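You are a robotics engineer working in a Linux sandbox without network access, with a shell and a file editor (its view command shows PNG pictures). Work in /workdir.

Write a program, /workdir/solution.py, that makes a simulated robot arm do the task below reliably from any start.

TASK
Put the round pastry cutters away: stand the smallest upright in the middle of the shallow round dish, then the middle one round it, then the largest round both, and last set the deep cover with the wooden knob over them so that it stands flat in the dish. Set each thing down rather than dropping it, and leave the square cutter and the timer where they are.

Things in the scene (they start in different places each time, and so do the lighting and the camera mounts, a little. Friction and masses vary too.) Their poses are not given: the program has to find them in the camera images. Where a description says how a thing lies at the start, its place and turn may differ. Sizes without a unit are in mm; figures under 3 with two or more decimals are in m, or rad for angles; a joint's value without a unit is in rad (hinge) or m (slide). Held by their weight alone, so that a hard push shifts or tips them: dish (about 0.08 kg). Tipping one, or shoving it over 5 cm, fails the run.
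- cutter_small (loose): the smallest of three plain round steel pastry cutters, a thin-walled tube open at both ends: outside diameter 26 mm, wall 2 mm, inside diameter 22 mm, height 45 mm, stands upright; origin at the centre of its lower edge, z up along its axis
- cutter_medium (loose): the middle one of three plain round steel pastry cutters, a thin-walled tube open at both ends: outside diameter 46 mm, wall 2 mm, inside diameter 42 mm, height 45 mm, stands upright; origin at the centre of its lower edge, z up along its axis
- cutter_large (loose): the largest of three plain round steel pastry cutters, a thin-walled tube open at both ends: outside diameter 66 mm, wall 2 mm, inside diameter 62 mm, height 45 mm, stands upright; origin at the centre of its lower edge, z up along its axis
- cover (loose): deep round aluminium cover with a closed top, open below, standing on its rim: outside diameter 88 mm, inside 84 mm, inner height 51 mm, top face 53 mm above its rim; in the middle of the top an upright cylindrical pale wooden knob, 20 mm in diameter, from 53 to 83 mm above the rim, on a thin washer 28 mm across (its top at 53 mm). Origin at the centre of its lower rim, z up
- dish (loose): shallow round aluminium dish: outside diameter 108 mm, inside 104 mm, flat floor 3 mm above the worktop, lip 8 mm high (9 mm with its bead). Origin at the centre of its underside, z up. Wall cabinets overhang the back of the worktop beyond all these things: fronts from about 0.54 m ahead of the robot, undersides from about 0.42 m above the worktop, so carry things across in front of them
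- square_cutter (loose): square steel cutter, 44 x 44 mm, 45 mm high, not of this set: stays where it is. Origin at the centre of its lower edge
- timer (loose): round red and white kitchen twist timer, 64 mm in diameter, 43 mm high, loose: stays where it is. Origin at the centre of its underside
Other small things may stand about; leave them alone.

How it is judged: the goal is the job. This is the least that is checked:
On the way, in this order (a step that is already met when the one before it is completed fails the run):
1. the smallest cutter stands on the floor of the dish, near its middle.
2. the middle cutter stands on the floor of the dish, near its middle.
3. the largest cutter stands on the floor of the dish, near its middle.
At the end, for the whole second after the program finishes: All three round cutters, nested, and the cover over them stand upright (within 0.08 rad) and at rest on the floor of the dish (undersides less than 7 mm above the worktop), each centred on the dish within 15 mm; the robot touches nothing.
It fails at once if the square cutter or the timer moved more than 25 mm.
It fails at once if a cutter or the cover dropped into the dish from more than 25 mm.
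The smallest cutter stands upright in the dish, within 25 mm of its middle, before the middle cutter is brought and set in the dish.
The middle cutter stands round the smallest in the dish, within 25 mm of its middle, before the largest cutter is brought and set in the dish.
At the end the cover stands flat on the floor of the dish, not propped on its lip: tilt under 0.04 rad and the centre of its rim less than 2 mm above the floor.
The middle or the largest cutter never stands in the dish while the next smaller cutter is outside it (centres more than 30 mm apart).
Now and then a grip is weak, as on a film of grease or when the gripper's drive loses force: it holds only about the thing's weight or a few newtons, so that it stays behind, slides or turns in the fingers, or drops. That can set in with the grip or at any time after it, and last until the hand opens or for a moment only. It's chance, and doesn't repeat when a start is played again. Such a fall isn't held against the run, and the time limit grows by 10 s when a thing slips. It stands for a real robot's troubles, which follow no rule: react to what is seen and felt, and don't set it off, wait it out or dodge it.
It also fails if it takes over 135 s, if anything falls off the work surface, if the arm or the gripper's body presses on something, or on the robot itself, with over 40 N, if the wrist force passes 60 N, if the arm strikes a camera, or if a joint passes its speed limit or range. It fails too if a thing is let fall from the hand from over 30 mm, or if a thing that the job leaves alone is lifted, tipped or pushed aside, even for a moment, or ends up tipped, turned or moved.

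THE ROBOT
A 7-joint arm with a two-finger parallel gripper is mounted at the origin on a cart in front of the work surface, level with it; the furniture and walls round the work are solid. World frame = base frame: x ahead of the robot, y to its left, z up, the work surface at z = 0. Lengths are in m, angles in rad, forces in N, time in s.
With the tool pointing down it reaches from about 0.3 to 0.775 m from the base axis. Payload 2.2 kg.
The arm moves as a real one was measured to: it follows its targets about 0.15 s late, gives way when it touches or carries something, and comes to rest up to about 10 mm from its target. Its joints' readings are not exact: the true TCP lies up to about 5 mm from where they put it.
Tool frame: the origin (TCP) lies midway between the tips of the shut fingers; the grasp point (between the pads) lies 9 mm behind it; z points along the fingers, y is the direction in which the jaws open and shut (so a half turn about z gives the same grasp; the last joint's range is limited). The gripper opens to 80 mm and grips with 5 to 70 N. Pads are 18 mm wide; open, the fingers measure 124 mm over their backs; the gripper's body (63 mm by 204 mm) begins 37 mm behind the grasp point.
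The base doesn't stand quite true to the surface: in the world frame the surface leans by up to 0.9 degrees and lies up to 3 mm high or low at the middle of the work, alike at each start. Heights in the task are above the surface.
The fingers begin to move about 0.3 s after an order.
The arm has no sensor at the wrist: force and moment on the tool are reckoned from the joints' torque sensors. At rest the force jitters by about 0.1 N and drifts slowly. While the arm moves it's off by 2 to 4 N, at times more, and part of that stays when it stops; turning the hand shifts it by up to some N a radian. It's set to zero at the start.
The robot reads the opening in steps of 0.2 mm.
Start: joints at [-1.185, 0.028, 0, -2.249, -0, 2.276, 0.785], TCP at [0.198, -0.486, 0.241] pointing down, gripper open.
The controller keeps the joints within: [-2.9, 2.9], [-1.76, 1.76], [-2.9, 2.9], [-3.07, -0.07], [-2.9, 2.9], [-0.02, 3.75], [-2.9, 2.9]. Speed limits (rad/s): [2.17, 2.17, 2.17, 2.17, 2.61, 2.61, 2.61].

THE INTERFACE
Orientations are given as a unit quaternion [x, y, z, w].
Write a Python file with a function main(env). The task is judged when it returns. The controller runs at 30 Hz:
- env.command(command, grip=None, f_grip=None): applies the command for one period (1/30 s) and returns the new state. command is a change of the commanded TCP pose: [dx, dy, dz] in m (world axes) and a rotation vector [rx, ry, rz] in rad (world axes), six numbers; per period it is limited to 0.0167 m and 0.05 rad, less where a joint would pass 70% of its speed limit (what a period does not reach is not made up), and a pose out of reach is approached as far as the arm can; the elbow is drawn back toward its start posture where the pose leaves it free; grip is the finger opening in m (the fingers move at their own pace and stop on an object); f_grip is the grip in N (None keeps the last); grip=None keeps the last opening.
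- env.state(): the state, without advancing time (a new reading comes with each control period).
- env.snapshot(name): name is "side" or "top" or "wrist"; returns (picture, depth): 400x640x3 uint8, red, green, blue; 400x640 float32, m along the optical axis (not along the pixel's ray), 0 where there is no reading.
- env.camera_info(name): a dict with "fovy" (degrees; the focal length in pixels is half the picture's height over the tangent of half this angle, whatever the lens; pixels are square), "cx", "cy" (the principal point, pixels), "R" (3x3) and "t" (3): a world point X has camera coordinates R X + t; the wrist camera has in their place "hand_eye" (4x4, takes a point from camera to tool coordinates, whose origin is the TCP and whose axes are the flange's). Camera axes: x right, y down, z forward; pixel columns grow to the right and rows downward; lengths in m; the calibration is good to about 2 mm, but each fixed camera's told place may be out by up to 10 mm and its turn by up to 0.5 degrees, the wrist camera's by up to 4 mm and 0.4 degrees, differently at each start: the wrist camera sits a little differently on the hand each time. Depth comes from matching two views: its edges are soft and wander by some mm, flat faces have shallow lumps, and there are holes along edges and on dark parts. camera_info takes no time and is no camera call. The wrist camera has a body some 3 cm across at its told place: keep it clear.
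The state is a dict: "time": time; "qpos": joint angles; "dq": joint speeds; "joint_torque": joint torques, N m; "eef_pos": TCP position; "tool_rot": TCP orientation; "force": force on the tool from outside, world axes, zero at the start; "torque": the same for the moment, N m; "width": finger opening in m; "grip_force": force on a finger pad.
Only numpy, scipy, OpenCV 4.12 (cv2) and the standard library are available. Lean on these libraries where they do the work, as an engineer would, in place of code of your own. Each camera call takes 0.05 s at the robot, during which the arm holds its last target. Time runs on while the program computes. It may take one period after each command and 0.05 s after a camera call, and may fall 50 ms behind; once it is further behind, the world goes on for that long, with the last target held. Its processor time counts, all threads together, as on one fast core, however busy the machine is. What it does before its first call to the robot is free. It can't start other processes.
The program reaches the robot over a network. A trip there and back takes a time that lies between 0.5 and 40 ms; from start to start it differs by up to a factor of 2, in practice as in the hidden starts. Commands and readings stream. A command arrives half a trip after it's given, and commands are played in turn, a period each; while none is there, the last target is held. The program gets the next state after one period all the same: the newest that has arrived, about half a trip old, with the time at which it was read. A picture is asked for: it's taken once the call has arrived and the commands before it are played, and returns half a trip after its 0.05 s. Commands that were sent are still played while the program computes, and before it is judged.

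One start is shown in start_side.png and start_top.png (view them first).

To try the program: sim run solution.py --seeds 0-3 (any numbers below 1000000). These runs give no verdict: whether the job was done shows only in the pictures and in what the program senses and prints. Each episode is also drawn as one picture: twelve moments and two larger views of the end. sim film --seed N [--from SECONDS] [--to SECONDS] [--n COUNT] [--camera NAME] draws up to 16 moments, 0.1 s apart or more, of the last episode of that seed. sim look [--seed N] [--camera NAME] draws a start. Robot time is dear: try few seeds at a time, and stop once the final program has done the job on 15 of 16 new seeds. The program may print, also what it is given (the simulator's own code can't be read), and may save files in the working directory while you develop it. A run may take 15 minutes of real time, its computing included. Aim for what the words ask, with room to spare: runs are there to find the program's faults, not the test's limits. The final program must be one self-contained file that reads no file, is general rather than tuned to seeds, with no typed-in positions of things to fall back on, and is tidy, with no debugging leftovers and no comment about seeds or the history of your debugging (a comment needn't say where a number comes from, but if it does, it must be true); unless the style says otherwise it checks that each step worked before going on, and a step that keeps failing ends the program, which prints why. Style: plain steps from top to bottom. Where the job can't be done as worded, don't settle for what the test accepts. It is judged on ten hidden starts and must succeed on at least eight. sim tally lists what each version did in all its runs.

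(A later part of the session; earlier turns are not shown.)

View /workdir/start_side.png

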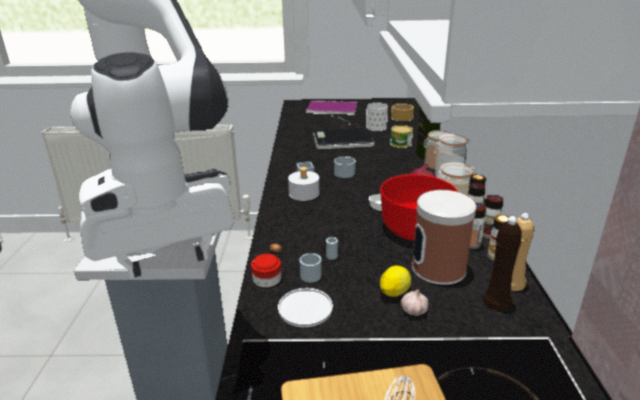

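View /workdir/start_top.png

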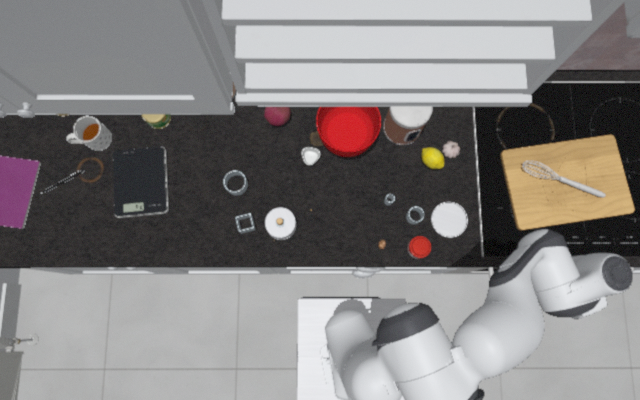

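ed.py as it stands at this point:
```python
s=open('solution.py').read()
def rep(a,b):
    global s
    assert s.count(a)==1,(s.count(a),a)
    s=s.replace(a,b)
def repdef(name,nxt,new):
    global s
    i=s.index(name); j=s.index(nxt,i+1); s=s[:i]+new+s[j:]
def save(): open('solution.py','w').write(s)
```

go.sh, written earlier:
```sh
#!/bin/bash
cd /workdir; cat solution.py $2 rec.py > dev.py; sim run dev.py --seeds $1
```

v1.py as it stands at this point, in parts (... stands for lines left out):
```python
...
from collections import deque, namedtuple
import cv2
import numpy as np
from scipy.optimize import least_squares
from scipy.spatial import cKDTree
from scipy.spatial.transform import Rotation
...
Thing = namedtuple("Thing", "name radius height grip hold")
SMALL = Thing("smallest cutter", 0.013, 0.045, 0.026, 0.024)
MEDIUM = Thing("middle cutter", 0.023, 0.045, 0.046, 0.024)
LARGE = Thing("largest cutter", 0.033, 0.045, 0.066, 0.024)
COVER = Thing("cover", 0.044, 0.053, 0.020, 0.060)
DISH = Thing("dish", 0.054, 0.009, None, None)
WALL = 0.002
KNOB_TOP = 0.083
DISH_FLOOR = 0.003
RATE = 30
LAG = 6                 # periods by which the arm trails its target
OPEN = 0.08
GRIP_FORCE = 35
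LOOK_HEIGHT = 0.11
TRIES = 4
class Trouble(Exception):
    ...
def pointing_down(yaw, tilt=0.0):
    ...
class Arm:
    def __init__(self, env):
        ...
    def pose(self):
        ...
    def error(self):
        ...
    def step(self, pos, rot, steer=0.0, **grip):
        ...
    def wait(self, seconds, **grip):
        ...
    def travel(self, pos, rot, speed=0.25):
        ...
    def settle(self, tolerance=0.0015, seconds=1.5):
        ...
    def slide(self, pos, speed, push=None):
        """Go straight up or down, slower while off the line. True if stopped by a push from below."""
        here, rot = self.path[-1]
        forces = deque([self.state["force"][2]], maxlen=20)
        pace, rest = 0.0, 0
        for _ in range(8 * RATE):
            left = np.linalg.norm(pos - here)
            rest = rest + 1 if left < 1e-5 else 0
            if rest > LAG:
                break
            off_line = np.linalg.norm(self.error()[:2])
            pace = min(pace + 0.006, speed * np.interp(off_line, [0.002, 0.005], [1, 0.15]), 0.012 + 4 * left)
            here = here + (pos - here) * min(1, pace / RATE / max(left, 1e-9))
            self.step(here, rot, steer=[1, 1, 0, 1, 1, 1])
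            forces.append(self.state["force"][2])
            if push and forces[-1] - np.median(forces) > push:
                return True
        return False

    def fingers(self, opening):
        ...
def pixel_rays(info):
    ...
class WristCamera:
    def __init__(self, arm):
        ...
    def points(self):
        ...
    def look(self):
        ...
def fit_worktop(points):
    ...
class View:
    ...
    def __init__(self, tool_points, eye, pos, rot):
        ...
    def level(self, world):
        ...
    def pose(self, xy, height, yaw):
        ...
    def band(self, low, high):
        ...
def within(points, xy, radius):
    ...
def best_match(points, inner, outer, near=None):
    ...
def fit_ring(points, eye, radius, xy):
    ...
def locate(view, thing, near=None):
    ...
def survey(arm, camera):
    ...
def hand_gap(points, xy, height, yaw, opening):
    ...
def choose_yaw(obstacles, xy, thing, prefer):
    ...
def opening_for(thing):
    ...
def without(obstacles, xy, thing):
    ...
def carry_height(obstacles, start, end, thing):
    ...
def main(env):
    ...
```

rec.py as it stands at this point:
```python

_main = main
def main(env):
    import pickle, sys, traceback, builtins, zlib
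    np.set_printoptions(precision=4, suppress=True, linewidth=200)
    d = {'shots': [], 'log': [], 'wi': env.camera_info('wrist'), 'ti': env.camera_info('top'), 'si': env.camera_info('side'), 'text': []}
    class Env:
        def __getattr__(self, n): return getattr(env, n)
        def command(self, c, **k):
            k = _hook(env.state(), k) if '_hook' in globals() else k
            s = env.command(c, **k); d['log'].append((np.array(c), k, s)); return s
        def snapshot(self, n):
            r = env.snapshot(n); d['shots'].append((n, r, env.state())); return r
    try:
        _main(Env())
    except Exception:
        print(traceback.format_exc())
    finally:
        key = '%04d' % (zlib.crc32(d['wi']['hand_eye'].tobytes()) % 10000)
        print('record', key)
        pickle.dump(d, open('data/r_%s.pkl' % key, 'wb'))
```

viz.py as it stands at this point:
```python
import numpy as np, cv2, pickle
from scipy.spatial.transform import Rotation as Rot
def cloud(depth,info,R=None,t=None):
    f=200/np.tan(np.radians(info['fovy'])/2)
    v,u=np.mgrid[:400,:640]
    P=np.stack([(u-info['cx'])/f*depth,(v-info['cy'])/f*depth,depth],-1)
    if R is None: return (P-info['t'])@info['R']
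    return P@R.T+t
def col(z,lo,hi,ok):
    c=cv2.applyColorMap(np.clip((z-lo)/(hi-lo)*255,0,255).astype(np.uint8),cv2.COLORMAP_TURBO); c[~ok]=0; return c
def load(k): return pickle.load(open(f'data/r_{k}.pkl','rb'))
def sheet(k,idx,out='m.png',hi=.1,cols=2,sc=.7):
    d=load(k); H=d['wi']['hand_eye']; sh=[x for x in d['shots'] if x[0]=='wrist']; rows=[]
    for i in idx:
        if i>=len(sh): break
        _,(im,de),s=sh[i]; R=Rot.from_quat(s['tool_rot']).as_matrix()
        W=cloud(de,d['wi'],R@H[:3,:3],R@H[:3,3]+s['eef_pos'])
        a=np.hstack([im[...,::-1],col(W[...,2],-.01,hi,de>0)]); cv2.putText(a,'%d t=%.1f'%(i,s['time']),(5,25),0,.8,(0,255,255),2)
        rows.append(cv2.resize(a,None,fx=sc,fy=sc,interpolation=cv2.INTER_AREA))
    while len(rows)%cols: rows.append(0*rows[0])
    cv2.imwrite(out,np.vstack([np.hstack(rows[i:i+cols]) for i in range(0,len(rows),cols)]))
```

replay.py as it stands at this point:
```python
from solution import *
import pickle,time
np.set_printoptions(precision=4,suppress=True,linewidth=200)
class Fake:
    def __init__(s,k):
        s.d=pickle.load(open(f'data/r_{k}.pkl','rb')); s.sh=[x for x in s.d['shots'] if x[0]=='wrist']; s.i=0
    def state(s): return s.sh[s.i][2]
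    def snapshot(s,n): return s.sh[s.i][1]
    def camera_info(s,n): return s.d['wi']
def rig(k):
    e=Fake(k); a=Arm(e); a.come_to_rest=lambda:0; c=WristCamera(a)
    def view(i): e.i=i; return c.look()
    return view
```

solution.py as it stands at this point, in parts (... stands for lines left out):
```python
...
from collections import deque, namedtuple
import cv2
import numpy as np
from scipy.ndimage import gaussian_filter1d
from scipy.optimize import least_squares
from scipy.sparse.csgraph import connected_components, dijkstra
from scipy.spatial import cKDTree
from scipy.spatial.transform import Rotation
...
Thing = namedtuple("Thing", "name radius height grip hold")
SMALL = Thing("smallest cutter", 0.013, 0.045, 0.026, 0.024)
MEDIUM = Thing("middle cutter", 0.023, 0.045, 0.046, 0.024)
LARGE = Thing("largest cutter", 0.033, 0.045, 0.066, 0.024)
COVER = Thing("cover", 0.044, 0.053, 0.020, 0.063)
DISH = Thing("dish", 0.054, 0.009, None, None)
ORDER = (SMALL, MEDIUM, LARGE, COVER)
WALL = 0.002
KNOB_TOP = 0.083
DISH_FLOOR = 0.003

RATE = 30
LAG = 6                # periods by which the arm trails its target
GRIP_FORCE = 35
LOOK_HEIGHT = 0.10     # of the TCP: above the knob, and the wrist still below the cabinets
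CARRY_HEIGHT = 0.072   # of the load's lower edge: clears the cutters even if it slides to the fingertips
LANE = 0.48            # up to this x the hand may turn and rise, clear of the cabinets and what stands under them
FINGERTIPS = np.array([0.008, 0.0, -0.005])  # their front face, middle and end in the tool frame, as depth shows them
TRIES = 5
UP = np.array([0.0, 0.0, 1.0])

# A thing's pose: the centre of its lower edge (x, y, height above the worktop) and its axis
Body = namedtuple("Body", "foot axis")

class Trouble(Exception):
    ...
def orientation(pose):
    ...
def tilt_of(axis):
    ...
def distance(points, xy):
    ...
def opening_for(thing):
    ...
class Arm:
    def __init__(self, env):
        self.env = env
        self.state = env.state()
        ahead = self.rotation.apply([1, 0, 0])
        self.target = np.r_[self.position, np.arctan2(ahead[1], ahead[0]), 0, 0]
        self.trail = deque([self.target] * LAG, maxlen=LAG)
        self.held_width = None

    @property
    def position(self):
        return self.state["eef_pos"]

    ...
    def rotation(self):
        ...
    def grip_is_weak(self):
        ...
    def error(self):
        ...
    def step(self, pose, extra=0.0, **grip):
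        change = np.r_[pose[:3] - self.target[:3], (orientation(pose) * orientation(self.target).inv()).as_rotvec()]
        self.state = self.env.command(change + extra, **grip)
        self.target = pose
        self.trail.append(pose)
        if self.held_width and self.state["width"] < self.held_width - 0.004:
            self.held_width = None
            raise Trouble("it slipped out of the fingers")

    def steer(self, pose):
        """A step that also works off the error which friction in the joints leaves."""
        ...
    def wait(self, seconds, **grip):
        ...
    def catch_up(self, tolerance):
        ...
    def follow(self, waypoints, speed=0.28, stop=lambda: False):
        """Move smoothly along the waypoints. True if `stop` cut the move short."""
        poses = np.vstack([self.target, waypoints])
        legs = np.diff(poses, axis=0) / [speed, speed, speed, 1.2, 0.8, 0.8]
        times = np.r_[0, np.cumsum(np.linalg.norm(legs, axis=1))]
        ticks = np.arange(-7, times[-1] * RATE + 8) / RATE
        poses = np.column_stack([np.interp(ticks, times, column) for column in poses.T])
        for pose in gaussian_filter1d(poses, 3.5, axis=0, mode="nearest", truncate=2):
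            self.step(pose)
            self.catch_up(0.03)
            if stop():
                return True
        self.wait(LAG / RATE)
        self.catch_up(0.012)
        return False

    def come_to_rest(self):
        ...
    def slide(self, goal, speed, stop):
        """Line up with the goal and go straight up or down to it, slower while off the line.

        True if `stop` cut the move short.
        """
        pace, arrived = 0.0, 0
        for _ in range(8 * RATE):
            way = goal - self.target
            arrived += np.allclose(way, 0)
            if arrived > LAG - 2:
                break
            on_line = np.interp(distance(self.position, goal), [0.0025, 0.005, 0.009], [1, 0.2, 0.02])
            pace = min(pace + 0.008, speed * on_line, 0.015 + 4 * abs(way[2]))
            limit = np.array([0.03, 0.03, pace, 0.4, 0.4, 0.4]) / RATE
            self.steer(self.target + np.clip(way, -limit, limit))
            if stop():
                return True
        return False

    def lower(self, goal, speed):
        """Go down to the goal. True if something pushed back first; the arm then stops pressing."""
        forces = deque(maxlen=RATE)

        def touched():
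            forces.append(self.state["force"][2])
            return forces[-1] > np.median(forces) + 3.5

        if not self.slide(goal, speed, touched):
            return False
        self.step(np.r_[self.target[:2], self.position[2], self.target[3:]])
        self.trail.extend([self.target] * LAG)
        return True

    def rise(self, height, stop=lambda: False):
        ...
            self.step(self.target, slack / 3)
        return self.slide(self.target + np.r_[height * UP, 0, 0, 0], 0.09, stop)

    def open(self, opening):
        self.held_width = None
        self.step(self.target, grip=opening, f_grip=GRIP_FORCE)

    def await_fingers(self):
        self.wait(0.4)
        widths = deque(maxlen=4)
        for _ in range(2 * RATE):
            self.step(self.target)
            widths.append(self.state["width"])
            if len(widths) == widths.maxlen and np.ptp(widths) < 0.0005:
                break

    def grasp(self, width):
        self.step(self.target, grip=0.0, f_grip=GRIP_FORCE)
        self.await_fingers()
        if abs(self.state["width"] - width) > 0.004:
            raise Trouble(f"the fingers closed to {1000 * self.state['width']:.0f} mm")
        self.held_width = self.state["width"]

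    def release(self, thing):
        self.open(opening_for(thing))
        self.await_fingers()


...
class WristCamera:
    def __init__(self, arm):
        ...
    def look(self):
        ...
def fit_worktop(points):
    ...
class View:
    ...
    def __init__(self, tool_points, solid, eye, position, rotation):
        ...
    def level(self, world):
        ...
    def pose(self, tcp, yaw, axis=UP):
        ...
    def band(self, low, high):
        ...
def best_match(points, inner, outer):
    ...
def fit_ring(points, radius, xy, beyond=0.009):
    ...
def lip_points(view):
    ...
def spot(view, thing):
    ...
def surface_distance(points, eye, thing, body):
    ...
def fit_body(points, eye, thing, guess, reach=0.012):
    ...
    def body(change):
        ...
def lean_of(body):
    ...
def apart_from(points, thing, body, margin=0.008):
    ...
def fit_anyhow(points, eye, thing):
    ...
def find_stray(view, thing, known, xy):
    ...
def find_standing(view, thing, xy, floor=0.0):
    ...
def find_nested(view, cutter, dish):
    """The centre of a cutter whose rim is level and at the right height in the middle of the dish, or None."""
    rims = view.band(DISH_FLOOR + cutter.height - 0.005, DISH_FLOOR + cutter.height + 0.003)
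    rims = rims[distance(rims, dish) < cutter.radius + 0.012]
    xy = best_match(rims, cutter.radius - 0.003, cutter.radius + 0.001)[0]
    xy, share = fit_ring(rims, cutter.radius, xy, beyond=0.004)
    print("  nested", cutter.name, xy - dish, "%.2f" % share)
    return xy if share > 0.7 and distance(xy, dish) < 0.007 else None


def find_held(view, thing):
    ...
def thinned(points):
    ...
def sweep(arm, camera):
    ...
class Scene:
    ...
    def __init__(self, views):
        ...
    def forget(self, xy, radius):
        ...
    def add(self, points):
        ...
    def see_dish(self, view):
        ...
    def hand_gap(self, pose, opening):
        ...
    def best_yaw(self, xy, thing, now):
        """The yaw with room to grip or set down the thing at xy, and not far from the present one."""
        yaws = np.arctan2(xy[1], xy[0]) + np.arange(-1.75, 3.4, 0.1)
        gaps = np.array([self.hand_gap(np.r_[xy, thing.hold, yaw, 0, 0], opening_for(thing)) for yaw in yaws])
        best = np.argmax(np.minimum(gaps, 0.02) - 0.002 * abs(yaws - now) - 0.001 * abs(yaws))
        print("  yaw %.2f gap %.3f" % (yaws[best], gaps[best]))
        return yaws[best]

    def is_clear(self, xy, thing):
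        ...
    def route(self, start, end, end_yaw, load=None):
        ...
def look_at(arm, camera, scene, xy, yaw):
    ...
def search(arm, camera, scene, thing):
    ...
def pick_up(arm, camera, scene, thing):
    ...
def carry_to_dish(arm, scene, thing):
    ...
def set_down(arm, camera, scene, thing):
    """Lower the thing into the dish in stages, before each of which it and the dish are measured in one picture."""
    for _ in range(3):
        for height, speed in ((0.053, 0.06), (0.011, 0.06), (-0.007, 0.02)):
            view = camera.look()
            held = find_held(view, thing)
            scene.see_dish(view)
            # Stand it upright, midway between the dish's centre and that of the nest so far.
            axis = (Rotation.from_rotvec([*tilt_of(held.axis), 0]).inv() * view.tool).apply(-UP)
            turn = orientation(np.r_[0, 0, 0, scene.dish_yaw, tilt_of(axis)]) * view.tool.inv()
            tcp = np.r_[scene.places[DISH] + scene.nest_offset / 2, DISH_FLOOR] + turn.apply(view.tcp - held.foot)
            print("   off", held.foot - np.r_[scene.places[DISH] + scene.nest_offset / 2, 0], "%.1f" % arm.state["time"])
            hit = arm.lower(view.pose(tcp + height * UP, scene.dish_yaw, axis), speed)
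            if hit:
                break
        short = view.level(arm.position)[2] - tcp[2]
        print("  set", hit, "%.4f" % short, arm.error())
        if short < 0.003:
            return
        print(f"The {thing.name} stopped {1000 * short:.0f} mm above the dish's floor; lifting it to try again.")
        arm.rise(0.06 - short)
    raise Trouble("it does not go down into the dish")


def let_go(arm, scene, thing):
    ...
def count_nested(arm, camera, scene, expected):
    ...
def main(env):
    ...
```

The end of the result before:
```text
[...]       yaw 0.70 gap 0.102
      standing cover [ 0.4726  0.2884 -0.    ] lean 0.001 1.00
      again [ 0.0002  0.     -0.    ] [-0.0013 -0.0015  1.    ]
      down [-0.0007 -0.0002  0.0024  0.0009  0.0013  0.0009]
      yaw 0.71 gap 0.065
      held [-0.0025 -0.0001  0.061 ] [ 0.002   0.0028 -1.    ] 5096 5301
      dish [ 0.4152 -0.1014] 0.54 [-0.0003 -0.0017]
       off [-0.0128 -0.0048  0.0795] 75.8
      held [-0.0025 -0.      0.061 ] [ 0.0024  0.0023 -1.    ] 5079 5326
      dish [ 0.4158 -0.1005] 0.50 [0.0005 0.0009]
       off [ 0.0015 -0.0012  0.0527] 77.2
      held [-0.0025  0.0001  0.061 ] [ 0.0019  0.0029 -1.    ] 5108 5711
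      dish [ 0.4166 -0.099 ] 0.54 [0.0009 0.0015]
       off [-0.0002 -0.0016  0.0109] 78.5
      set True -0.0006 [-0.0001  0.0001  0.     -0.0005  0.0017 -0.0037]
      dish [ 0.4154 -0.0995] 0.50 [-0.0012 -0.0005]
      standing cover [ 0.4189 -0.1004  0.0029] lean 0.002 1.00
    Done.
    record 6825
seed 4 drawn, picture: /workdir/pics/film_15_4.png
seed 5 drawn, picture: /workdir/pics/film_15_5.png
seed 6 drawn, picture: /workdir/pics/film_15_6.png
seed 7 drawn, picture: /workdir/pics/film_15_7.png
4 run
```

```bash
cd /workdir; python3 - <<'E'
from ed import *
rep("np.array([0.008, 0.0, -0.005])","np.array([0.009, 0.0, -0.0055])")
rep('''        self.held_width = None

    @property
    def position''','''        self.held_width = None
        self.heading = 0  # 1 going up, -1 going down, 0 travelling
        self.preload = 0

    @property
    def position''')
rep('''        self.state = self.env.command(change + extra, **grip)
''','''        # The joints' slack is taken up at once when the heading changes, or the tool would swing off the vertical.
        x, y = pose[:2] / np.linalg.norm(pose[:2])
        shift = np.clip(self.heading - self.preload, -0.5, 0.5)
        self.preload += shift
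        change += shift * np.array([-0.007 * x, -0.007 * y, 0.004, -0.019 * y, 0.019 * x, 0])
        self.state = self.env.command(change + extra, **grip)
''')
rep('''        poses = np.vstack([self.target, waypoints])
''','''        self.heading = 0
        poses = np.vstack([self.target, waypoints])
''')
rep('''        pace, arrived = 0.0, 0
''','''        self.heading = np.sign(goal[2] - self.target[2])
        pace, arrived = 0.0, 0
''')
rep("pace + 0.008","pace + 0.006")
repdef("        if not self.slide(goal, speed, touched):","    def open",'''        # The force reading can jump by itself, so a touch well above the goal counts only if it repeats.
        last_touch = np.inf
        while self.slide(goal, speed, touched):
            self.step(np.r_[self.target[:2], self.position[2], self.target[3:]])
            self.trail.extend([self.target] * LAG)
            if not goal[2] + 0.01 < self.position[2] < last_touch - 0.002:
                return True
            last_touch = self.position[2]
            self.wait(0.2)
            forces.clear()
        return False

    def rise(self, height, stop=lambda: False):
        return self.slide(self.target + np.r_[height * UP, 0, 0, 0], 0.09, stop)

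''')
rep('''        self.step(self.target, grip=0.0, f_grip=GRIP_FORCE)
        self.await_fingers()
''','''        self.step(self.target, grip=0.0, f_grip=GRIP_FORCE)
        for _ in range(9):  # until the fingers start to move
            self.steer(self.target)
        self.await_fingers(0.1)
''')
rep('''    def await_fingers(self):
        self.wait(0.4)''','''    def await_fingers(self, delay):
        self.wait(delay)''')
rep('''        self.await_fingers()
''','''        self.await_fingers(0.4)
''')
rep("((0.053, 0.06)","((0.055, 0.06)")
rep("np.r_[xy, thing.hold, yaw, 0, 0]","np.r_[xy, thing.hold - 0.002, yaw, 0, 0]")
rep("        arm.rise(0.06 - short)","        arm.rise(max(0.01, 0.065 - short))")
save()
E
cat > brief.sh <<'E'
#!/bin/bash
./go.sh "$@" > last.txt; cat last.txt >> all.txt
grep -E "^seed|peaks|Trouble|stopped|Giving|Done|record|stray|Error|line |gap 0.00|nested largest|standing cover .* 0.00[23].\] " last.txt | grep -v drawn | sed 's/(forces smoothed.*limit)//'
E
chmod +x brief.sh; ./brief.sh 8-15
```

```text
seed 8: stopped at 105.16 s: the program stopped with an error, or used up its computing time (105.16 s, 4.15 s of it while the program computed)
  peaks : {'wrist_N': 5.6, 'joint_speed': 0.36}
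      File "/workdir/dev.py", line 716, in main
    OSError: [Errno 27] File too large
      stray Body(foot=array([ 0.4134, -0.0197,  0.0236]), axis=array([0.3066, 0.4993, 0.8104])) 0.44385026737967914 2801
      stray Body(foot=array([ 0.4284, -0.0263,  0.0027]), axis=array([0.05  , 0.0046, 0.9987])) 0.6997885835095138 1419
      stray Body(foot=array([ 0.4197, -0.0246,  0.0074]), axis=array([ 0.2624, -0.0087,  0.9649])) 0.6740331491712708 723
      stray Body(foot=array([ 0.4279, -0.0008,  0.0049]), axis=array([ 0.1566, -0.0254,  0.9873])) 0.545816733067729 1505
    64.4 Trouble with the middle cutter: it is nowhere to be seen. [0.3798 0.3786 0.2329]
      stray Body(foot=array([ 0.4267, -0.0264,  0.0027]), axis=array([ 0.0207, -0.0121,  0.9997])) 0.6164122137404581 1571
      stray Body(foot=array([ 0.4369, -0.0256,  0.0094]), axis=array([-0.2984,  0.0357,  0.9538])) 0.5625 704
      stray Body(foot=array([ 0.4367, -0.0017,  0.0061]), axis=array([-0.2421,  0.0031,  0.9703])) 0.5319148936170213 1692
      stray Body(foot=array([ 0.5492,  0.5861, -0.0025]), axis=array([-0.3102,  0.9504,  0.0238])) 0.6054590570719603 403
    77.6 Trouble with the middle cutter: it is nowhere to be seen. [0.3821 0.3775 0.2329]
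      stray Body(foot=array([ 0.4232, -0.0259,  0.0049]), axis=array([ 0.1578, -0.0334,  0.9869])) 0.6918489065606361 1509
      stray Body(foot=array([ 0.4343, -0.0293,  0.0072]), axis=array([-0.2505,  0.1551,  0.9556])) 0.6117936117936118 813
      stray Body(foot=array([ 0.4357, -0.0012,  0.0045]), axis=array([-0.2096, -0.0148,  0.9777])) 0.5724907063197026 1614
      stray Body(foot=array([ 0.543 ,  0.6287, -0.003 ]), axis=array([-0.2782, -0.955 ,  0.1031])) 0.628498727735369 393
    90.7 Trouble with the middle cutter: it is nowhere to be seen. [0.3821 0.3774 0.2329]
      stray Body(foot=array([ 0.424 , -0.026 ,  0.0053]), axis=array([ 0.1679, -0.0297,  0.9854])) 0.65 1560
      stray Body(foot=array([ 0.436 , -0.0265,  0.0081]), axis=array([-0.255 ,  0.0632,  0.9649])) 0.6612903225806451 619
      stray Body(foot=array([ 0.4317, -0.0004,  0.0019]), axis=array([-0.03  , -0.0163,  0.9994])) 0.6189516129032258 1488
      stray Body(foot=array([ 0.539 ,  0.5853, -0.0025]), axis=array([-0.2424,  0.9618,  0.1269])) 0.6214099216710183 383
    103.9 Trouble with the middle cutter: it is nowhere to be seen. [0.382  0.3775 0.2329]
    Giving up
    record 1410
seed 9: ran (80.74 s, 1.53 s of it while the program computed)
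  peaks : {'wrist_N': 6.16, 'joint_speed': 0.52}
    34.4 Trouble with the middle cutter: the grip is weak. [ 0.5098 -0.0813  0.0298]
      stray Body(foot=array([ 0.5085, -0.0829,  0.0122]), axis=array([-0.0004, -0.0103,  0.9999])) 1.0 3419
      nested largest cutter [0.0017 0.0016] 1.00
      standing cover [0.3831 0.2203 0.003 ] lean 0.002 0.96
    Done.
    record 9616
seed 10: ran (69.6 s, 1.13 s of it while the program computed)
  peaks : {'wrist_N': 5.73, 'joint_speed': 0.5}
      nested largest cutter [ 0.0024 -0.0003] 1.00
      standing cover [0.4002 0.2212 0.0027] lean 0.002 1.00
    Done.
    record 3993
seed 11: stopped at 108.44 s: the program stopped with an error, or used up its computing time (108.44 s, 2.25 s of it while the program computed)
  peaks : {'wrist_N': 4.62, 'joint_speed': 0.46}
      File "/workdir/dev.py", line 716, in main
    OSError: [Errno 27] File too large
      stray Body(foot=array([ 0.4715, -0.2168,  0.0241]), axis=array([-0.3376, -0.5015,  0.7966])) 0.49646643109540634 2830
      stray Body(foot=array([ 0.4367, -0.2257,  0.0224]), axis=array([ 0.552 , -0.3018,  0.7773])) 0.6594427244582043 646
    70.0 Trouble with the middle cutter: it is nowhere to be seen. [0.3808 0.3754 0.2309]
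      stray Body(foot=array([ 0.4405, -0.2336,  0.0133]), axis=array([ 0.4683, -0.0164,  0.8834])) 0.56797583081571 661
    82.6 Trouble with the middle cutter: it is nowhere to be seen. [0.382  0.3747 0.2309]
      stray Body(foot=array([ 0.4688, -0.2319,  0.0237]), axis=array([-0.6522, -0.0527,  0.7562])) 0.5686813186813187 728
    95.1 Trouble with the middle cutter: it is nowhere to be seen. [0.382  0.3747 0.2309]
      stray Body(foot=array([ 0.4417, -0.235 ,  0.013 ]), axis=array([0.4669, 0.0205, 0.8841])) 0.525 719
    107.6 Trouble with the middle cutter: it is nowhere to be seen. [0.382  0.3747 0.2309]
    Giving up
    record 9157
seed 12: stopped at 126.27 s: the program stopped with an error, or used up its computing time (126.27 s, 2.46 s of it while the program computed)
  peaks : {'wrist_N': 4.68, 'joint_speed': 0.5}
      File "/workdir/dev.py", line 716, in main
    OSError: [Errno 27] File too large
      stray Body(foot=array([0.4488, 0.4436, 0.0255]), axis=array([-0.5157, -0.2741,  0.8118])) 0.49490835030549896 2453
      stray Body(foot=array([0.4134, 0.4367, 0.0245]), axis=array([0.3195, 0.6077, 0.7271])) 0.3580508474576271 1416
      stray Body(foot=array([0.4549, 0.4594, 0.0242]), axis=array([-0.9245, -0.0806,  0.3725])) 0.5954545454545455 440
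    78.3 Trouble with the middle cutter: it is nowhere to be seen. [0.3803 0.3773 0.2307]
      stray Body(foot=array([0.4217, 0.4427, 0.004 ]), axis=array([-0.0228,  0.0645,  0.9977])) 0.5180102915951973 5827
      stray Body(foot=array([0.4073, 0.4381, 0.0173]), axis=array([ 0.725 , -0.0028,  0.6887])) 0.2665198237885463 1362
      stray Body(foot=array([0.4196, 0.4577, 0.0276]), axis=array([ 0.6347, -0.0457,  0.7714])) 0.5442477876106194 452
    96.3 Trouble with the middle cutter: it is nowhere to be seen. [0.3803 0.3773 0.2307]
      nested largest cutter [0.0007 0.0007] 1.00
      standing cover [0.4319 0.4446 0.0031] lean 0.001 1.00
    Done.
    record 4683
seed 13: ran (78.29 s, 1.48 s of it while the program computed)
  peaks : {'wrist_N': 5.1, 'joint_speed': 0.34}
    29.5 Trouble with the middle cutter: the grip is weak. [0.4209 0.0426 0.0224]
      stray Body(foot=array([0.4198, 0.0396, 0.0004]), axis=array([-0.0025,  0.0012,  1.    ])) 0.994413407821229 3756
      nested largest cutter [0.0036 0.0003] 1.00
      standing cover [0.4525 0.3486 0.0031] lean 0.002 0.96
    Done.
    record 9774
seed 14: stopped at 119.54 s: the program stopped with an error, or used up its computing time (119.54 s, 3.97 s of it while the program computed)
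  peaks : {'wrist_N': 6.04, 'joint_speed': 0.46}
      File "/workdir/dev.py", line 716, in main
    OSError: [Errno 27] File too large
      stray Body(foot=array([ 0.338 , -0.2313,  0.0226]), axis=array([-0.0288, -0.5693,  0.8216])) 0.5025125628140703 2984
      stray Body(foot=array([ 0.3304, -0.245 ,  0.0148]), axis=array([ 0.2998, -0.3803,  0.8749])) 0.6368563685636857 737
      stray Body(foot=array([ 0.3572, -0.2405,  0.0025]), axis=array([-0.069 ,  0.0385,  0.9969])) 0.7703703703703704 809
      stray Body(foot=array([ 0.3573, -0.2547,  0.0126]), axis=array([-0.3035,  0.2334,  0.9238])) 0.22241379310344828 7533
    71.8 Trouble with the middle cutter: it is not where it was seen. [ 0.3535 -0.2409  0.1054]
      stray Body(foot=array([ 0.36  , -0.2422,  0.0239]), axis=array([-0.66  , -0.1882,  0.7273])) 0.304270462633452 5619
      stray Body(foot=array([ 0.3281, -0.2488,  0.0158]), axis=array([ 0.5049, -0.2948,  0.8113])) 0.30434782608695654 1310
      stray Body(foot=array([ 0.3575, -0.2379,  0.0007]), axis=array([-0.1904, -0.0197,  0.9815])) 0.7701421800947867 843
      stray Body(foot=array([ 0.3585, -0.2359,  0.0318]), axis=array([-0.5497, -0.4973,  0.6712])) 0.22678571428571428 7269
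    87.3 Trouble with the middle cutter: it is not where it was seen. [ 0.351  -0.2395  0.1054]
      stray Body(foot=array([ 0.358 , -0.2416,  0.0233]), axis=array([-0.5819, -0.266 ,  0.7686])) 0.289198606271777 5166
      stray Body(foot=array([ 0.3518, -0.2378,  0.0214]), axis=array([-0.2883, -0.5642,  0.7736])) 0.2987951807228916 1243
      stray Body(foot=array([ 0.3565, -0.2379,  0.0006]), axis=array([-0.1342, -0.0221,  0.9907])) 0.7309523809523809 839
      stray Body(foot=array([ 0.3501, -0.2473,  0.0046]), axis=array([-0.0799,  0.0226,  0.9965])) 0.328125 7485
    102.8 Trouble with the middle cutter: it is not where it was seen. [ 0.3513 -0.2396  0.1054]
      stray Body(foot=array([ 0.3585, -0.2419,  0.0239]), axis=array([-0.6138, -0.2265,  0.7563])) 0.2711571675302245 5209
      stray Body(foot=array([ 0.3286, -0.2493,  0.0171]), axis=array([ 0.4977, -0.2748,  0.8227])) 0.32148900169204736 1181
      stray Body(foot=array([ 0.3564, -0.2385,  0.0008]), axis=array([-0.0936, -0.0207,  0.9954])) 0.7518987341772152 790
      stray Body(foot=array([ 0.3446, -0.2619,  0.031 ]), axis=array([0.1135, 0.7147, 0.6902])) 0.21875 7480
    117.9 Trouble with the middle cutter: it is not where it was seen. [ 0.3521 -0.2402  0.1054]
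    Giving up
    record 1798
seed 15: ran (72.86 s, 1.09 s of it while the program computed)
  peaks : {'wrist_N': 5.61, 'joint_speed': 0.38}
      nested largest cutter [ 0.0039 -0.0001] 1.00
      standing cover [0.4174 0.2185 0.0029] lean 0.000 1.00
    Done.
    record 2161
```

```bash
cd /workdir; rm -f data/r_{1410,9157,4683,1798}.pkl; for s in 8 11 12 14; do awk "/^seed $s:/{f=1} f" last.txt | grep -m1 -B16 -A3 "nested middle"; echo; done; sim film --seed 11 --from 42 --to 57 --n 12 --camera wrist
```

```text
      standing middle cutter [0.4927 0.3387 0.0001] lean 0.006 1.00
      again [-0.0003  0.0006  0.0002] [-0.0047  0.0006  1.    ]
      down [ 0.0015  0.0015  0.0023  0.0016  0.0041 -0.0015]
      yaw 0.02 gap 0.025
      held [-0.0019  0.0002  0.0239] [ 0.0054 -0.0065 -1.    ] 2398 2556
      dish [ 0.4278 -0.0115] 0.79 [-0.0002 -0.0002]
       off [-0.0037 -0.0006  0.0702] 33.9
      held [-0.0018  0.0004  0.0239] [ 0.0017 -0.0111 -0.9999] 2420 2593
      dish [ 0.4276 -0.0111] 0.79 [-0.0002  0.0004]
       off [ 0.0001 -0.0002  0.0556] 34.9
      held [-0.0023  0.0003  0.0236] [ 0.0147 -0.0069 -0.9999] 1799 3138
      dish [ 0.4278 -0.0095] 0.62 [0.0002 0.0016]
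       off [ 0.0016 -0.0012  0.0109] 36.3
      set True 0.0005 [ 0.0002 -0.0002 -0.0001 -0.0014  0.0044  0.0047]
      dish [ 0.428  -0.0114] 1.00 [ 0.0002 -0.0019]
      nested smallest cutter [ 0.0011 -0.0005] 1.00
      nested middle cutter [ 0.002  -0.0004] 1.00
    40.5 largest cutter
      yaw 0.04 gap 0.023
      standing largest cutter [0.417  0.1276 0.0003] lean 0.013 1.00

      standing middle cutter [ 0.5221 -0.0826 -0.0002] lean 0.007 1.00
      again [0.0002 0.0007 0.0004] [-0.0006  0.0034  1.    ]
      down [ 0.002  -0.0005  0.0021 -0.0005  0.0015  0.0029]
      yaw 2.89 gap 0.021
      held [0.0024 0.0003 0.0237] [-0.0156 -0.0082 -0.9998] 2504 2685
      dish [ 0.4536 -0.2207] 0.75 [0.0018 0.0012]
       off [-0.0085 -0.0003  0.0743] 34.7
      held [0.0025 0.0003 0.0238] [-0.022  -0.0103 -0.9997] 2533 2745
      dish [ 0.4543 -0.2203] 0.79 [0.0007 0.0004]
       off [0.0011 0.0002 0.0561] 35.8
      held [0.002  0.0002 0.0233] [-0.0054 -0.0042 -1.    ] 1997 2927
      dish [ 0.454  -0.2193] 0.67 [-0.0003  0.001 ]
       off [ 0.0024 -0.002   0.0145] 37.3
      set True 0.0001 [-0.0008  0.0007 -0.0001  0.0053  0.0049  0.0025]
      dish [ 0.4538 -0.2206] 1.00 [-0.0002 -0.0013]
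      nested smallest cutter [-0.0016 -0.0011] 1.00
      nested middle cutter [ 0.0008 -0.0014] 1.00
    41.2 largest cutter
      yaw 2.22 gap 0.026
      standing largest cutter [ 0.4866  0.2519 -0.0001] lean 0.015 1.00

      standing middle cutter [0.5074 0.015  0.0003] lean 0.010 1.00
      again [0.0001 0.0015 0.0003] [0.0036 0.0037 1.    ]
      down [ 0.0012  0.0002  0.0024  0.001   0.001  -0.0007]
      yaw 2.75 gap 0.046
      held [ 0.0031 -0.0002  0.0225] [-0.0069  0.0082 -0.9999] 2837 2996
      dish [0.4313 0.4455] 0.79 [0.001 0.   ]
       off [-0.0055  0.0005  0.0764] 39.2
      held [ 0.0031 -0.0001  0.0225] [-0.0088  0.0043 -1.    ] 2854 3040
      dish [0.4309 0.4453] 0.79 [-0.0004 -0.0002]
       off [0.0022 0.0013 0.0565] 40.2
      held [0.0031 0.     0.0225] [-0.0103 -0.0017 -0.9999] 2109 3251
      dish [0.43   0.4465] 0.67 [-0.0009  0.0012]
       off [ 0.0018 -0.0005  0.0118] 42.0
      set True 0.0002 [ 0.0003  0.0005 -0.0002  0.0024 -0.0011  0.0064]
      dish [0.4312 0.4451] 1.00 [ 0.0012 -0.0013]
      nested smallest cutter [0.001  0.0013] 1.00
      nested middle cutter [0.0011 0.0014] 1.00
    45.7 largest cutter
      yaw 2.69 gap 0.031
      standing largest cutter [ 0.4647 -0.2926  0.0002] lean 0.005 1.00

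      standing middle cutter [0.4967 0.1084 0.0002] lean 0.002 1.00
      again [-0.0001  0.0007  0.0001] [-0.0037  0.0034  1.    ]
      down [ 0.0012  0.0004  0.0016  0.0011  0.0024 -0.0008]
      yaw 0.73 gap 0.024
      held [-0.0024  0.0002  0.0237] [-0.0021 -0.0023 -1.    ] 2334 2499
      dish [ 0.3451 -0.2462] 0.75 [-0.0001 -0.0005]
       off [-0.0028  0.0006  0.0694] 35.2
      held [-0.0024 -0.0001  0.0236] [-0.0009  0.0046 -1.    ] 2344 2541
      dish [ 0.3455 -0.2456] 0.79 [0.0004 0.0006]
       off [-0.001  -0.0001  0.0567] 36.1
      held [-0.0028 -0.      0.0233] [ 0.0078  0.0016 -1.    ] 1808 2963
      dish [ 0.3459 -0.2445] 0.67 [0.0004 0.0011]
       off [ 0.0006 -0.0029  0.0124] 37.5
      set True 0.0004 [-0.0004 -0.0001 -0.     -0.      0.0033  0.0072]
      dish [ 0.3453 -0.2456] 1.00 [-0.0006 -0.0011]
      nested smallest cutter [ 0.0017 -0.0003] 1.00
      nested middle cutter [0.0024 0.    ] 1.00
    41.3 largest cutter
      yaw -0.13 gap 0.027
      standing largest cutter [0.4309 0.198  0.0001] lean 0.004 1.00

picture: /workdir/pics/part_0_11.png
```

```bash
cd /workdir; for s in 8 11 12 14; do awk "/^seed $s:/{f=1} f" last.txt | grep -m1 -A22 " largest cutter$"; echo; done
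```

View /workdir/pics/part_0_11.png

```text
    40.5 largest cutter
      yaw 0.04 gap 0.023
      standing largest cutter [0.417  0.1276 0.0003] lean 0.013 1.00
      again [-0.0004  0.0011  0.0001] [-0.0074  0.0035  1.    ]
      down [ 0.0026  0.0007  0.0024 -0.0014  0.0004 -0.0002]
      yaw 0.02 gap 0.028
      held [-0.0025  0.0001  0.0224] [ 0.0006  0.001  -1.    ] 3321 3517
      dish [ 0.4275 -0.0113] 0.71 [-0.0005  0.0001]
       off [-0.0038  0.0001  0.0727] 48.0
      held [-0.0026 -0.      0.0222] [ 0.0039  0.0029 -1.    ] 3314 3826
      dish [ 0.4279 -0.0109] 0.62 [0.0005 0.0005]
       off [0.0011 0.0004 0.055 ] 49.1
      held [-0.0027  0.      0.0221] [ 0.0042  0.0041 -1.    ] 2524 4970
      dish [ 0.4275 -0.0093] 0.58 [-0.0004  0.0015]
       off [ 0.0023 -0.0019  0.0124] 50.6
      set True 0.0005 [ 0.0011  0.0002 -0.0002  0.0011 -0.0011 -0.0011]
      dish [ 0.4276 -0.0115] 0.79 [ 0.0002 -0.0022]
      nested smallest cutter [ 0.0013 -0.0002] 1.00
      nested middle cutter [0.0062 0.0515] 0.12
    54.3 middle cutter
      stray Body(foot=array([ 0.4134, -0.0197,  0.0236]), axis=array([0.3066, 0.4993, 0.8104])) 0.44385026737967914 2801
      stray Body(foot=array([ 0.4284, -0.0263,  0.0027]), axis=array([0.05  , 0.0046, 0.9987])) 0.6997885835095138 1419
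      stray Body(foot=array([ 0.4197, -0.0246,  0.0074]), axis=array([ 0.2624, -0.0087,  0.9649])) 0.6740331491712708 723

    41.2 largest cutter
      yaw 2.22 gap 0.026
      standing largest cutter [ 0.4866  0.2519 -0.0001] lean 0.015 1.00
      again [-0.0004  0.0006  0.0002] [ 0.0025 -0.0091  1.    ]
      down [ 0.0016  0.0011  0.0021  0.0006  0.0028 -0.0006]
      yaw 2.00 gap 0.021
      held [ 0.0016 -0.0002  0.0243] [-0.0228  0.0056 -0.9997] 3480 3721
      dish [ 0.454  -0.2222] 0.79 [ 0.0002 -0.0016]
       off [-0.0037  0.0052  0.074 ] 52.2
      held [ 0.0018 -0.0002  0.0244] [-0.0271  0.0018 -0.9996] 3499 3954
      dish [ 0.4543 -0.2219] 0.67 [0.0003 0.0003]
       off [ 0.0009 -0.0012  0.0554] 53.2
      held [0.001  0.0001 0.0236] [-0.0075 -0.0037 -1.    ] 2516 5233
      dish [ 0.4536 -0.2204] 0.62 [-0.0007  0.0014]
       off [ 0.003  -0.0027  0.0146] 54.8
      set True 0.0002 [-0.0015  0.0002 -0.0001  0.0021  0.0086  0.0061]
      dish [ 0.4539 -0.2219] 0.71 [ 0.0003 -0.0015]
      nested smallest cutter [-0.0013 -0.    ] 1.00
      nested middle cutter [0.0472 0.0243] 0.17
    58.7 middle cutter
      stray Body(foot=array([ 0.4715, -0.2168,  0.0241]), axis=array([-0.3376, -0.5015,  0.7966])) 0.49646643109540634 2830
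      stray Body(foot=array([ 0.4367, -0.2257,  0.0224]), axis=array([ 0.552 , -0.3018,  0.7773])) 0.6594427244582043 646
    70.0 Trouble with the middle cutter: it is nowhere to be seen. [0.3808 0.3754 0.2309]

    45.7 largest cutter
      yaw 2.69 gap 0.031
      standing largest cutter [ 0.4647 -0.2926  0.0002] lean 0.005 1.00
      again [0.0009 0.0011 0.0003] [ 0.0062 -0.0002  1.    ]
      down [ 0.0019 -0.001   0.0026  0.0024 -0.0004 -0.0008]
      yaw 2.65 gap 0.046
      held [0.0026 0.0001 0.0233] [-0.0144  0.0001 -0.9999] 3872 4108
      dish [0.4314 0.4452] 0.75 [0.0002 0.0001]
       off [-0.0033 -0.0038  0.0754] 58.1
      held [0.0025 0.0001 0.0231] [-0.0119 -0.0053 -0.9999] 3933 4504
      dish [0.4314 0.4457] 0.71 [-0.      0.0005]
       off [0.0021 0.0004 0.0553] 59.1
      held [0.0023 0.0002 0.0229] [-0.0083 -0.0049 -1.    ] 2707 5791
      dish [0.4301 0.4461] 0.62 [-0.0013  0.0005]
       off [0.002  0.0005 0.0132] 60.7
      set True 0.0005 [ 0.0005  0.0002  0.     -0.0007 -0.002  -0.0009]
      dish [0.4314 0.445 ] 0.75 [ 0.0013 -0.0012]
      nested smallest cutter [0.0008 0.0017] 1.00
      nested middle cutter [-0.0517 -0.0074] 0.17
    64.3 middle cutter
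      stray Body(foot=array([0.4488, 0.4436, 0.0255]), axis=array([-0.5157, -0.2741,  0.8118])) 0.49490835030549896 2453
      stray Body(foot=array([0.4134, 0.4367, 0.0245]), axis=array([0.3195, 0.6077, 0.7271])) 0.3580508474576271 1416
      stray Body(foot=array([0.4549, 0.4594, 0.0242]), axis=array([-0.9245, -0.0806,  0.3725])) 0.5954545454545455 440

    41.3 largest cutter
      yaw -0.13 gap 0.027
      standing largest cutter [0.4309 0.198  0.0001] lean 0.004 1.00
      again [-0.0003  0.0009  0.0003] [-0.0077 -0.0034  1.    ]
      down [ 0.0015  0.0006  0.0017 -0.0008  0.0017  0.0004]
      yaw -0.67 gap 0.023
      held [-0.0023  0.0002  0.0235] [ 0.0025 -0.0015 -1.    ] 3277 3529
      dish [ 0.3446 -0.2457] 0.67 [-0.0007 -0.0001]
       off [-0.003   0.0039  0.0697] 51.6
      held [-0.0023  0.0003  0.0234] [ 0.0021 -0.002  -1.    ] 3271 3709
      dish [ 0.3451 -0.245 ] 0.71 [0.0004 0.0007]
       off [-0.0014 -0.0001  0.0563] 52.4
      held [-0.0026 -0.0001  0.0231] [ 0.0087  0.0073 -0.9999] 2440 4930
      dish [ 0.3457 -0.2441] 0.62 [0.0006 0.0009]
       off [ 0.0014 -0.0017  0.0112] 53.8
      set True 0.0005 [-0.0006 -0.0001 -0.0001  0.0001  0.0042  0.0056]
      dish [ 0.345  -0.2452] 0.75 [-0.0007 -0.0011]
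      nested smallest cutter [ 0.0021 -0.0014] 1.00
      nested middle cutter [0.054  0.0105] 0.12
    57.7 middle cutter
      stray Body(foot=array([ 0.338 , -0.2313,  0.0226]), axis=array([-0.0288, -0.5693,  0.8216])) 0.5025125628140703 2984
      stray Body(foot=array([ 0.3304, -0.245 ,  0.0148]), axis=array([ 0.2998, -0.3803,  0.8749])) 0.6368563685636857 737
      stray Body(foot=array([ 0.3572, -0.2405,  0.0025]), axis=array([-0.069 ,  0.0385,  0.9969])) 0.7703703703703704 809
```

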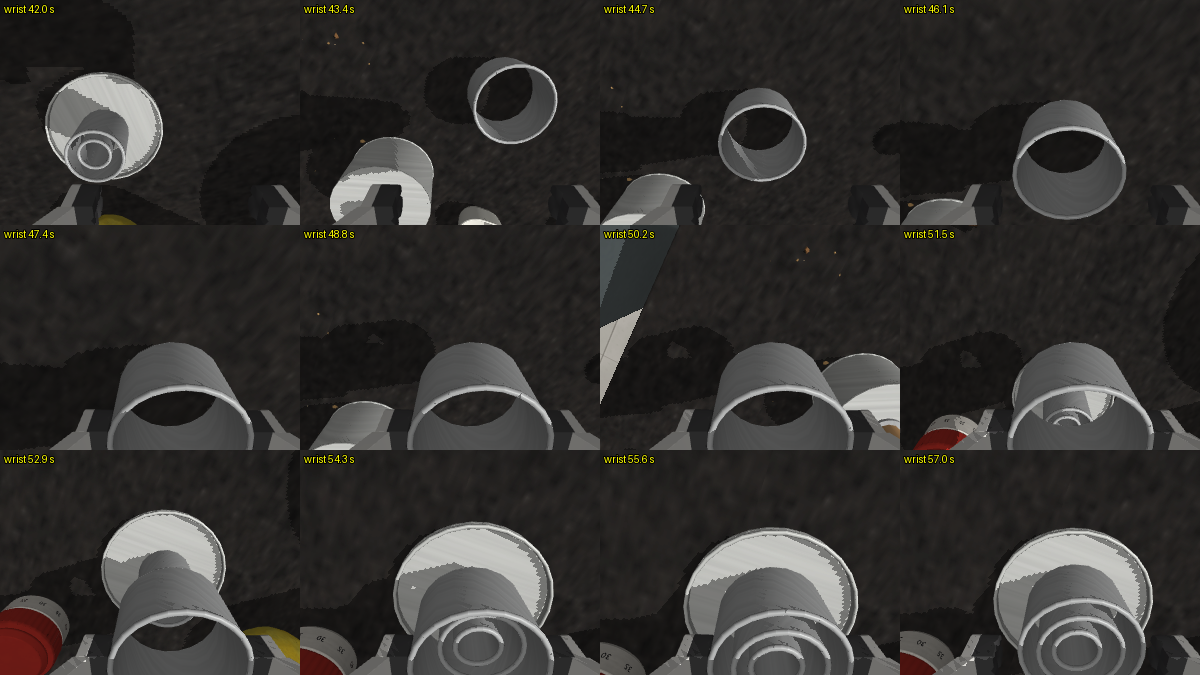

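```bash
cd /workdir; python3 - <<'E'
from ed import *
rep('''    xy = best_match(rims, cutter.radius - 0.003, cutter.radius + 0.001)[0]
    xy, share = fit_ring(rims, cutter.radius, xy, beyond=0.004)
''','''    centres = dish + np.mgrid[-0.008:0.009:0.002, -0.008:0.009:0.002].reshape(2, -1).T
    votes = [np.sum(abs(distance(rims, centre) - cutter.radius + WALL / 2) < 0.0015) for centre in centres]
    xy, share = fit_ring(rims, cutter.radius, centres[np.argmax(votes)], beyond=0.004)
''')
rep("rims[distance(rims, dish) < cutter.radius + 0.012]","rims[distance(rims, dish) < cutter.radius + 0.012][::2]")
save()
r=open('rec.py').read()
r=r.replace("        pickle.dump(d,","        d['shots'] = [(n, (cv2.imencode('.jpg', im)[1], cv2.imencode('.png', np.uint16(np.clip(de, 0, 1.3) * 20000))[1]), s) for n, (im, de), s in d['shots']]\n        pickle.dump(d,")
open('rec.py','w').write(r)
v=open('viz.py').read()
v=v.replace("def load(k): return pickle.load(open(f'data/r_{k}.pkl','rb'))","""def load(k):
    d=pickle.load(open(f'data/r_{k}.pkl','rb'))
    d['shots']=[(n,(cv2.imdecode(im,1),np.float32(cv2.imdecode(de,-1))/20000) if im.ndim<3 else (im,de),s) for n,(im,de),s in d['shots']]
    return d""")
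open('viz.py','w').write(v)
p=open('replay.py').read().replace("pickle.load(open(f'data/r_{k}.pkl','rb'))","load(k)").replace("import pickle,time","import pickle,time\nfrom viz import load")
open('replay.py','w').write(p)
E
cat > t4.py <<'E'
from replay import *
import glob,re,io,contextlib
for f in sorted(glob.glob('data/r_*')):
  k=f[7:11]; e=Fake(k)
  with contextlib.redirect_stdout(io.StringIO()): V=rig(k)
  last=e.sh[-1][2]['eef_pos'][:2]; out=[]
  for i,(n,_,s) in enumerate(e.sh):
    if i>5 and np.linalg.norm(s['eef_pos'][:2]-last)<.02 and s['grip_force']<1:
      v=V(i); d,sh=fit_ring(lip_points(v),.054,s['eef_pos'][:2]); b=io.StringIO()
      with contextlib.redirect_stdout(b): r=[find_nested(v,t,d) is not None for t in ORDER[:3]]
      out.append(''.join('+' if x else '-' for x in r)+' '+'/'.join(re.findall(r'\] (\d.\d\d)',b.getvalue())))
  print(k,out)
E
python3 t4.py
```

```text
1768 ['+-- 1.00/0.17/0.00', '++- 1.00/1.00/0.17', '+++ 1.00/1.00/1.00', '--- 0.00/0.00/0.25']
2161 ['+-- 1.00/0.17/0.00', '++- 1.00/1.00/0.21', '+++ 1.00/1.00/1.00', '--- 0.00/0.00/0.00']
3993 ['+-- 1.00/0.17/0.00', '++- 1.00/1.00/0.21', '+++ 1.00/1.00/1.00', '--- 0.00/0.00/0.25']
5487 ['+-- 1.00/0.17/0.00', '++- 1.00/1.00/0.17', '+++ 1.00/1.00/1.00', '--- 0.00/0.00/0.25']
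5917 ['--- 1.00/0.17/0.12', '--- 1.00/1.00/0.17', '--- 1.00/1.00/1.00', '--- 0.00/0.21/0.25']
6825 ['+-- 1.00/0.17/0.00', '++- 1.00/1.00/0.21', '+++ 1.00/1.00/1.00', '--- 0.00/0.00/0.25']
7705 ['+-- 1.00/0.17/0.00', '++- 1.00/1.00/0.17', '+++ 1.00/1.00/1.00', '--- 0.00/0.00/0.25']
8520 ['+-- 1.00/0.17/0.00', '++- 1.00/1.00/0.21', '+++ 1.00/1.00/1.00', '--- 0.00/0.00/0.00']
8662 ['+-- 1.00/0.17/0.00', '++- 1.00/1.00/0.21', '+++ 1.00/1.00/1.00', '--- 0.00/0.00/0.25']
9151 ['+-- 1.00/0.17/0.00', '++- 1.00/1.00/0.21', '+++ 1.00/1.00/1.00', '--- 0.00/0.00/0.21']
9616 ['+-- 1.00/0.17/0.00', '++- 1.00/1.00/0.21', '+++ 1.00/1.00/1.00', '--- 0.00/0.00/0.21']
9774 ['+-- 1.00/0.17/0.00', '++- 1.00/1.00/0.21', '+++ 1.00/1.00/1.00', '--- 0.00/0.00/0.00']
```

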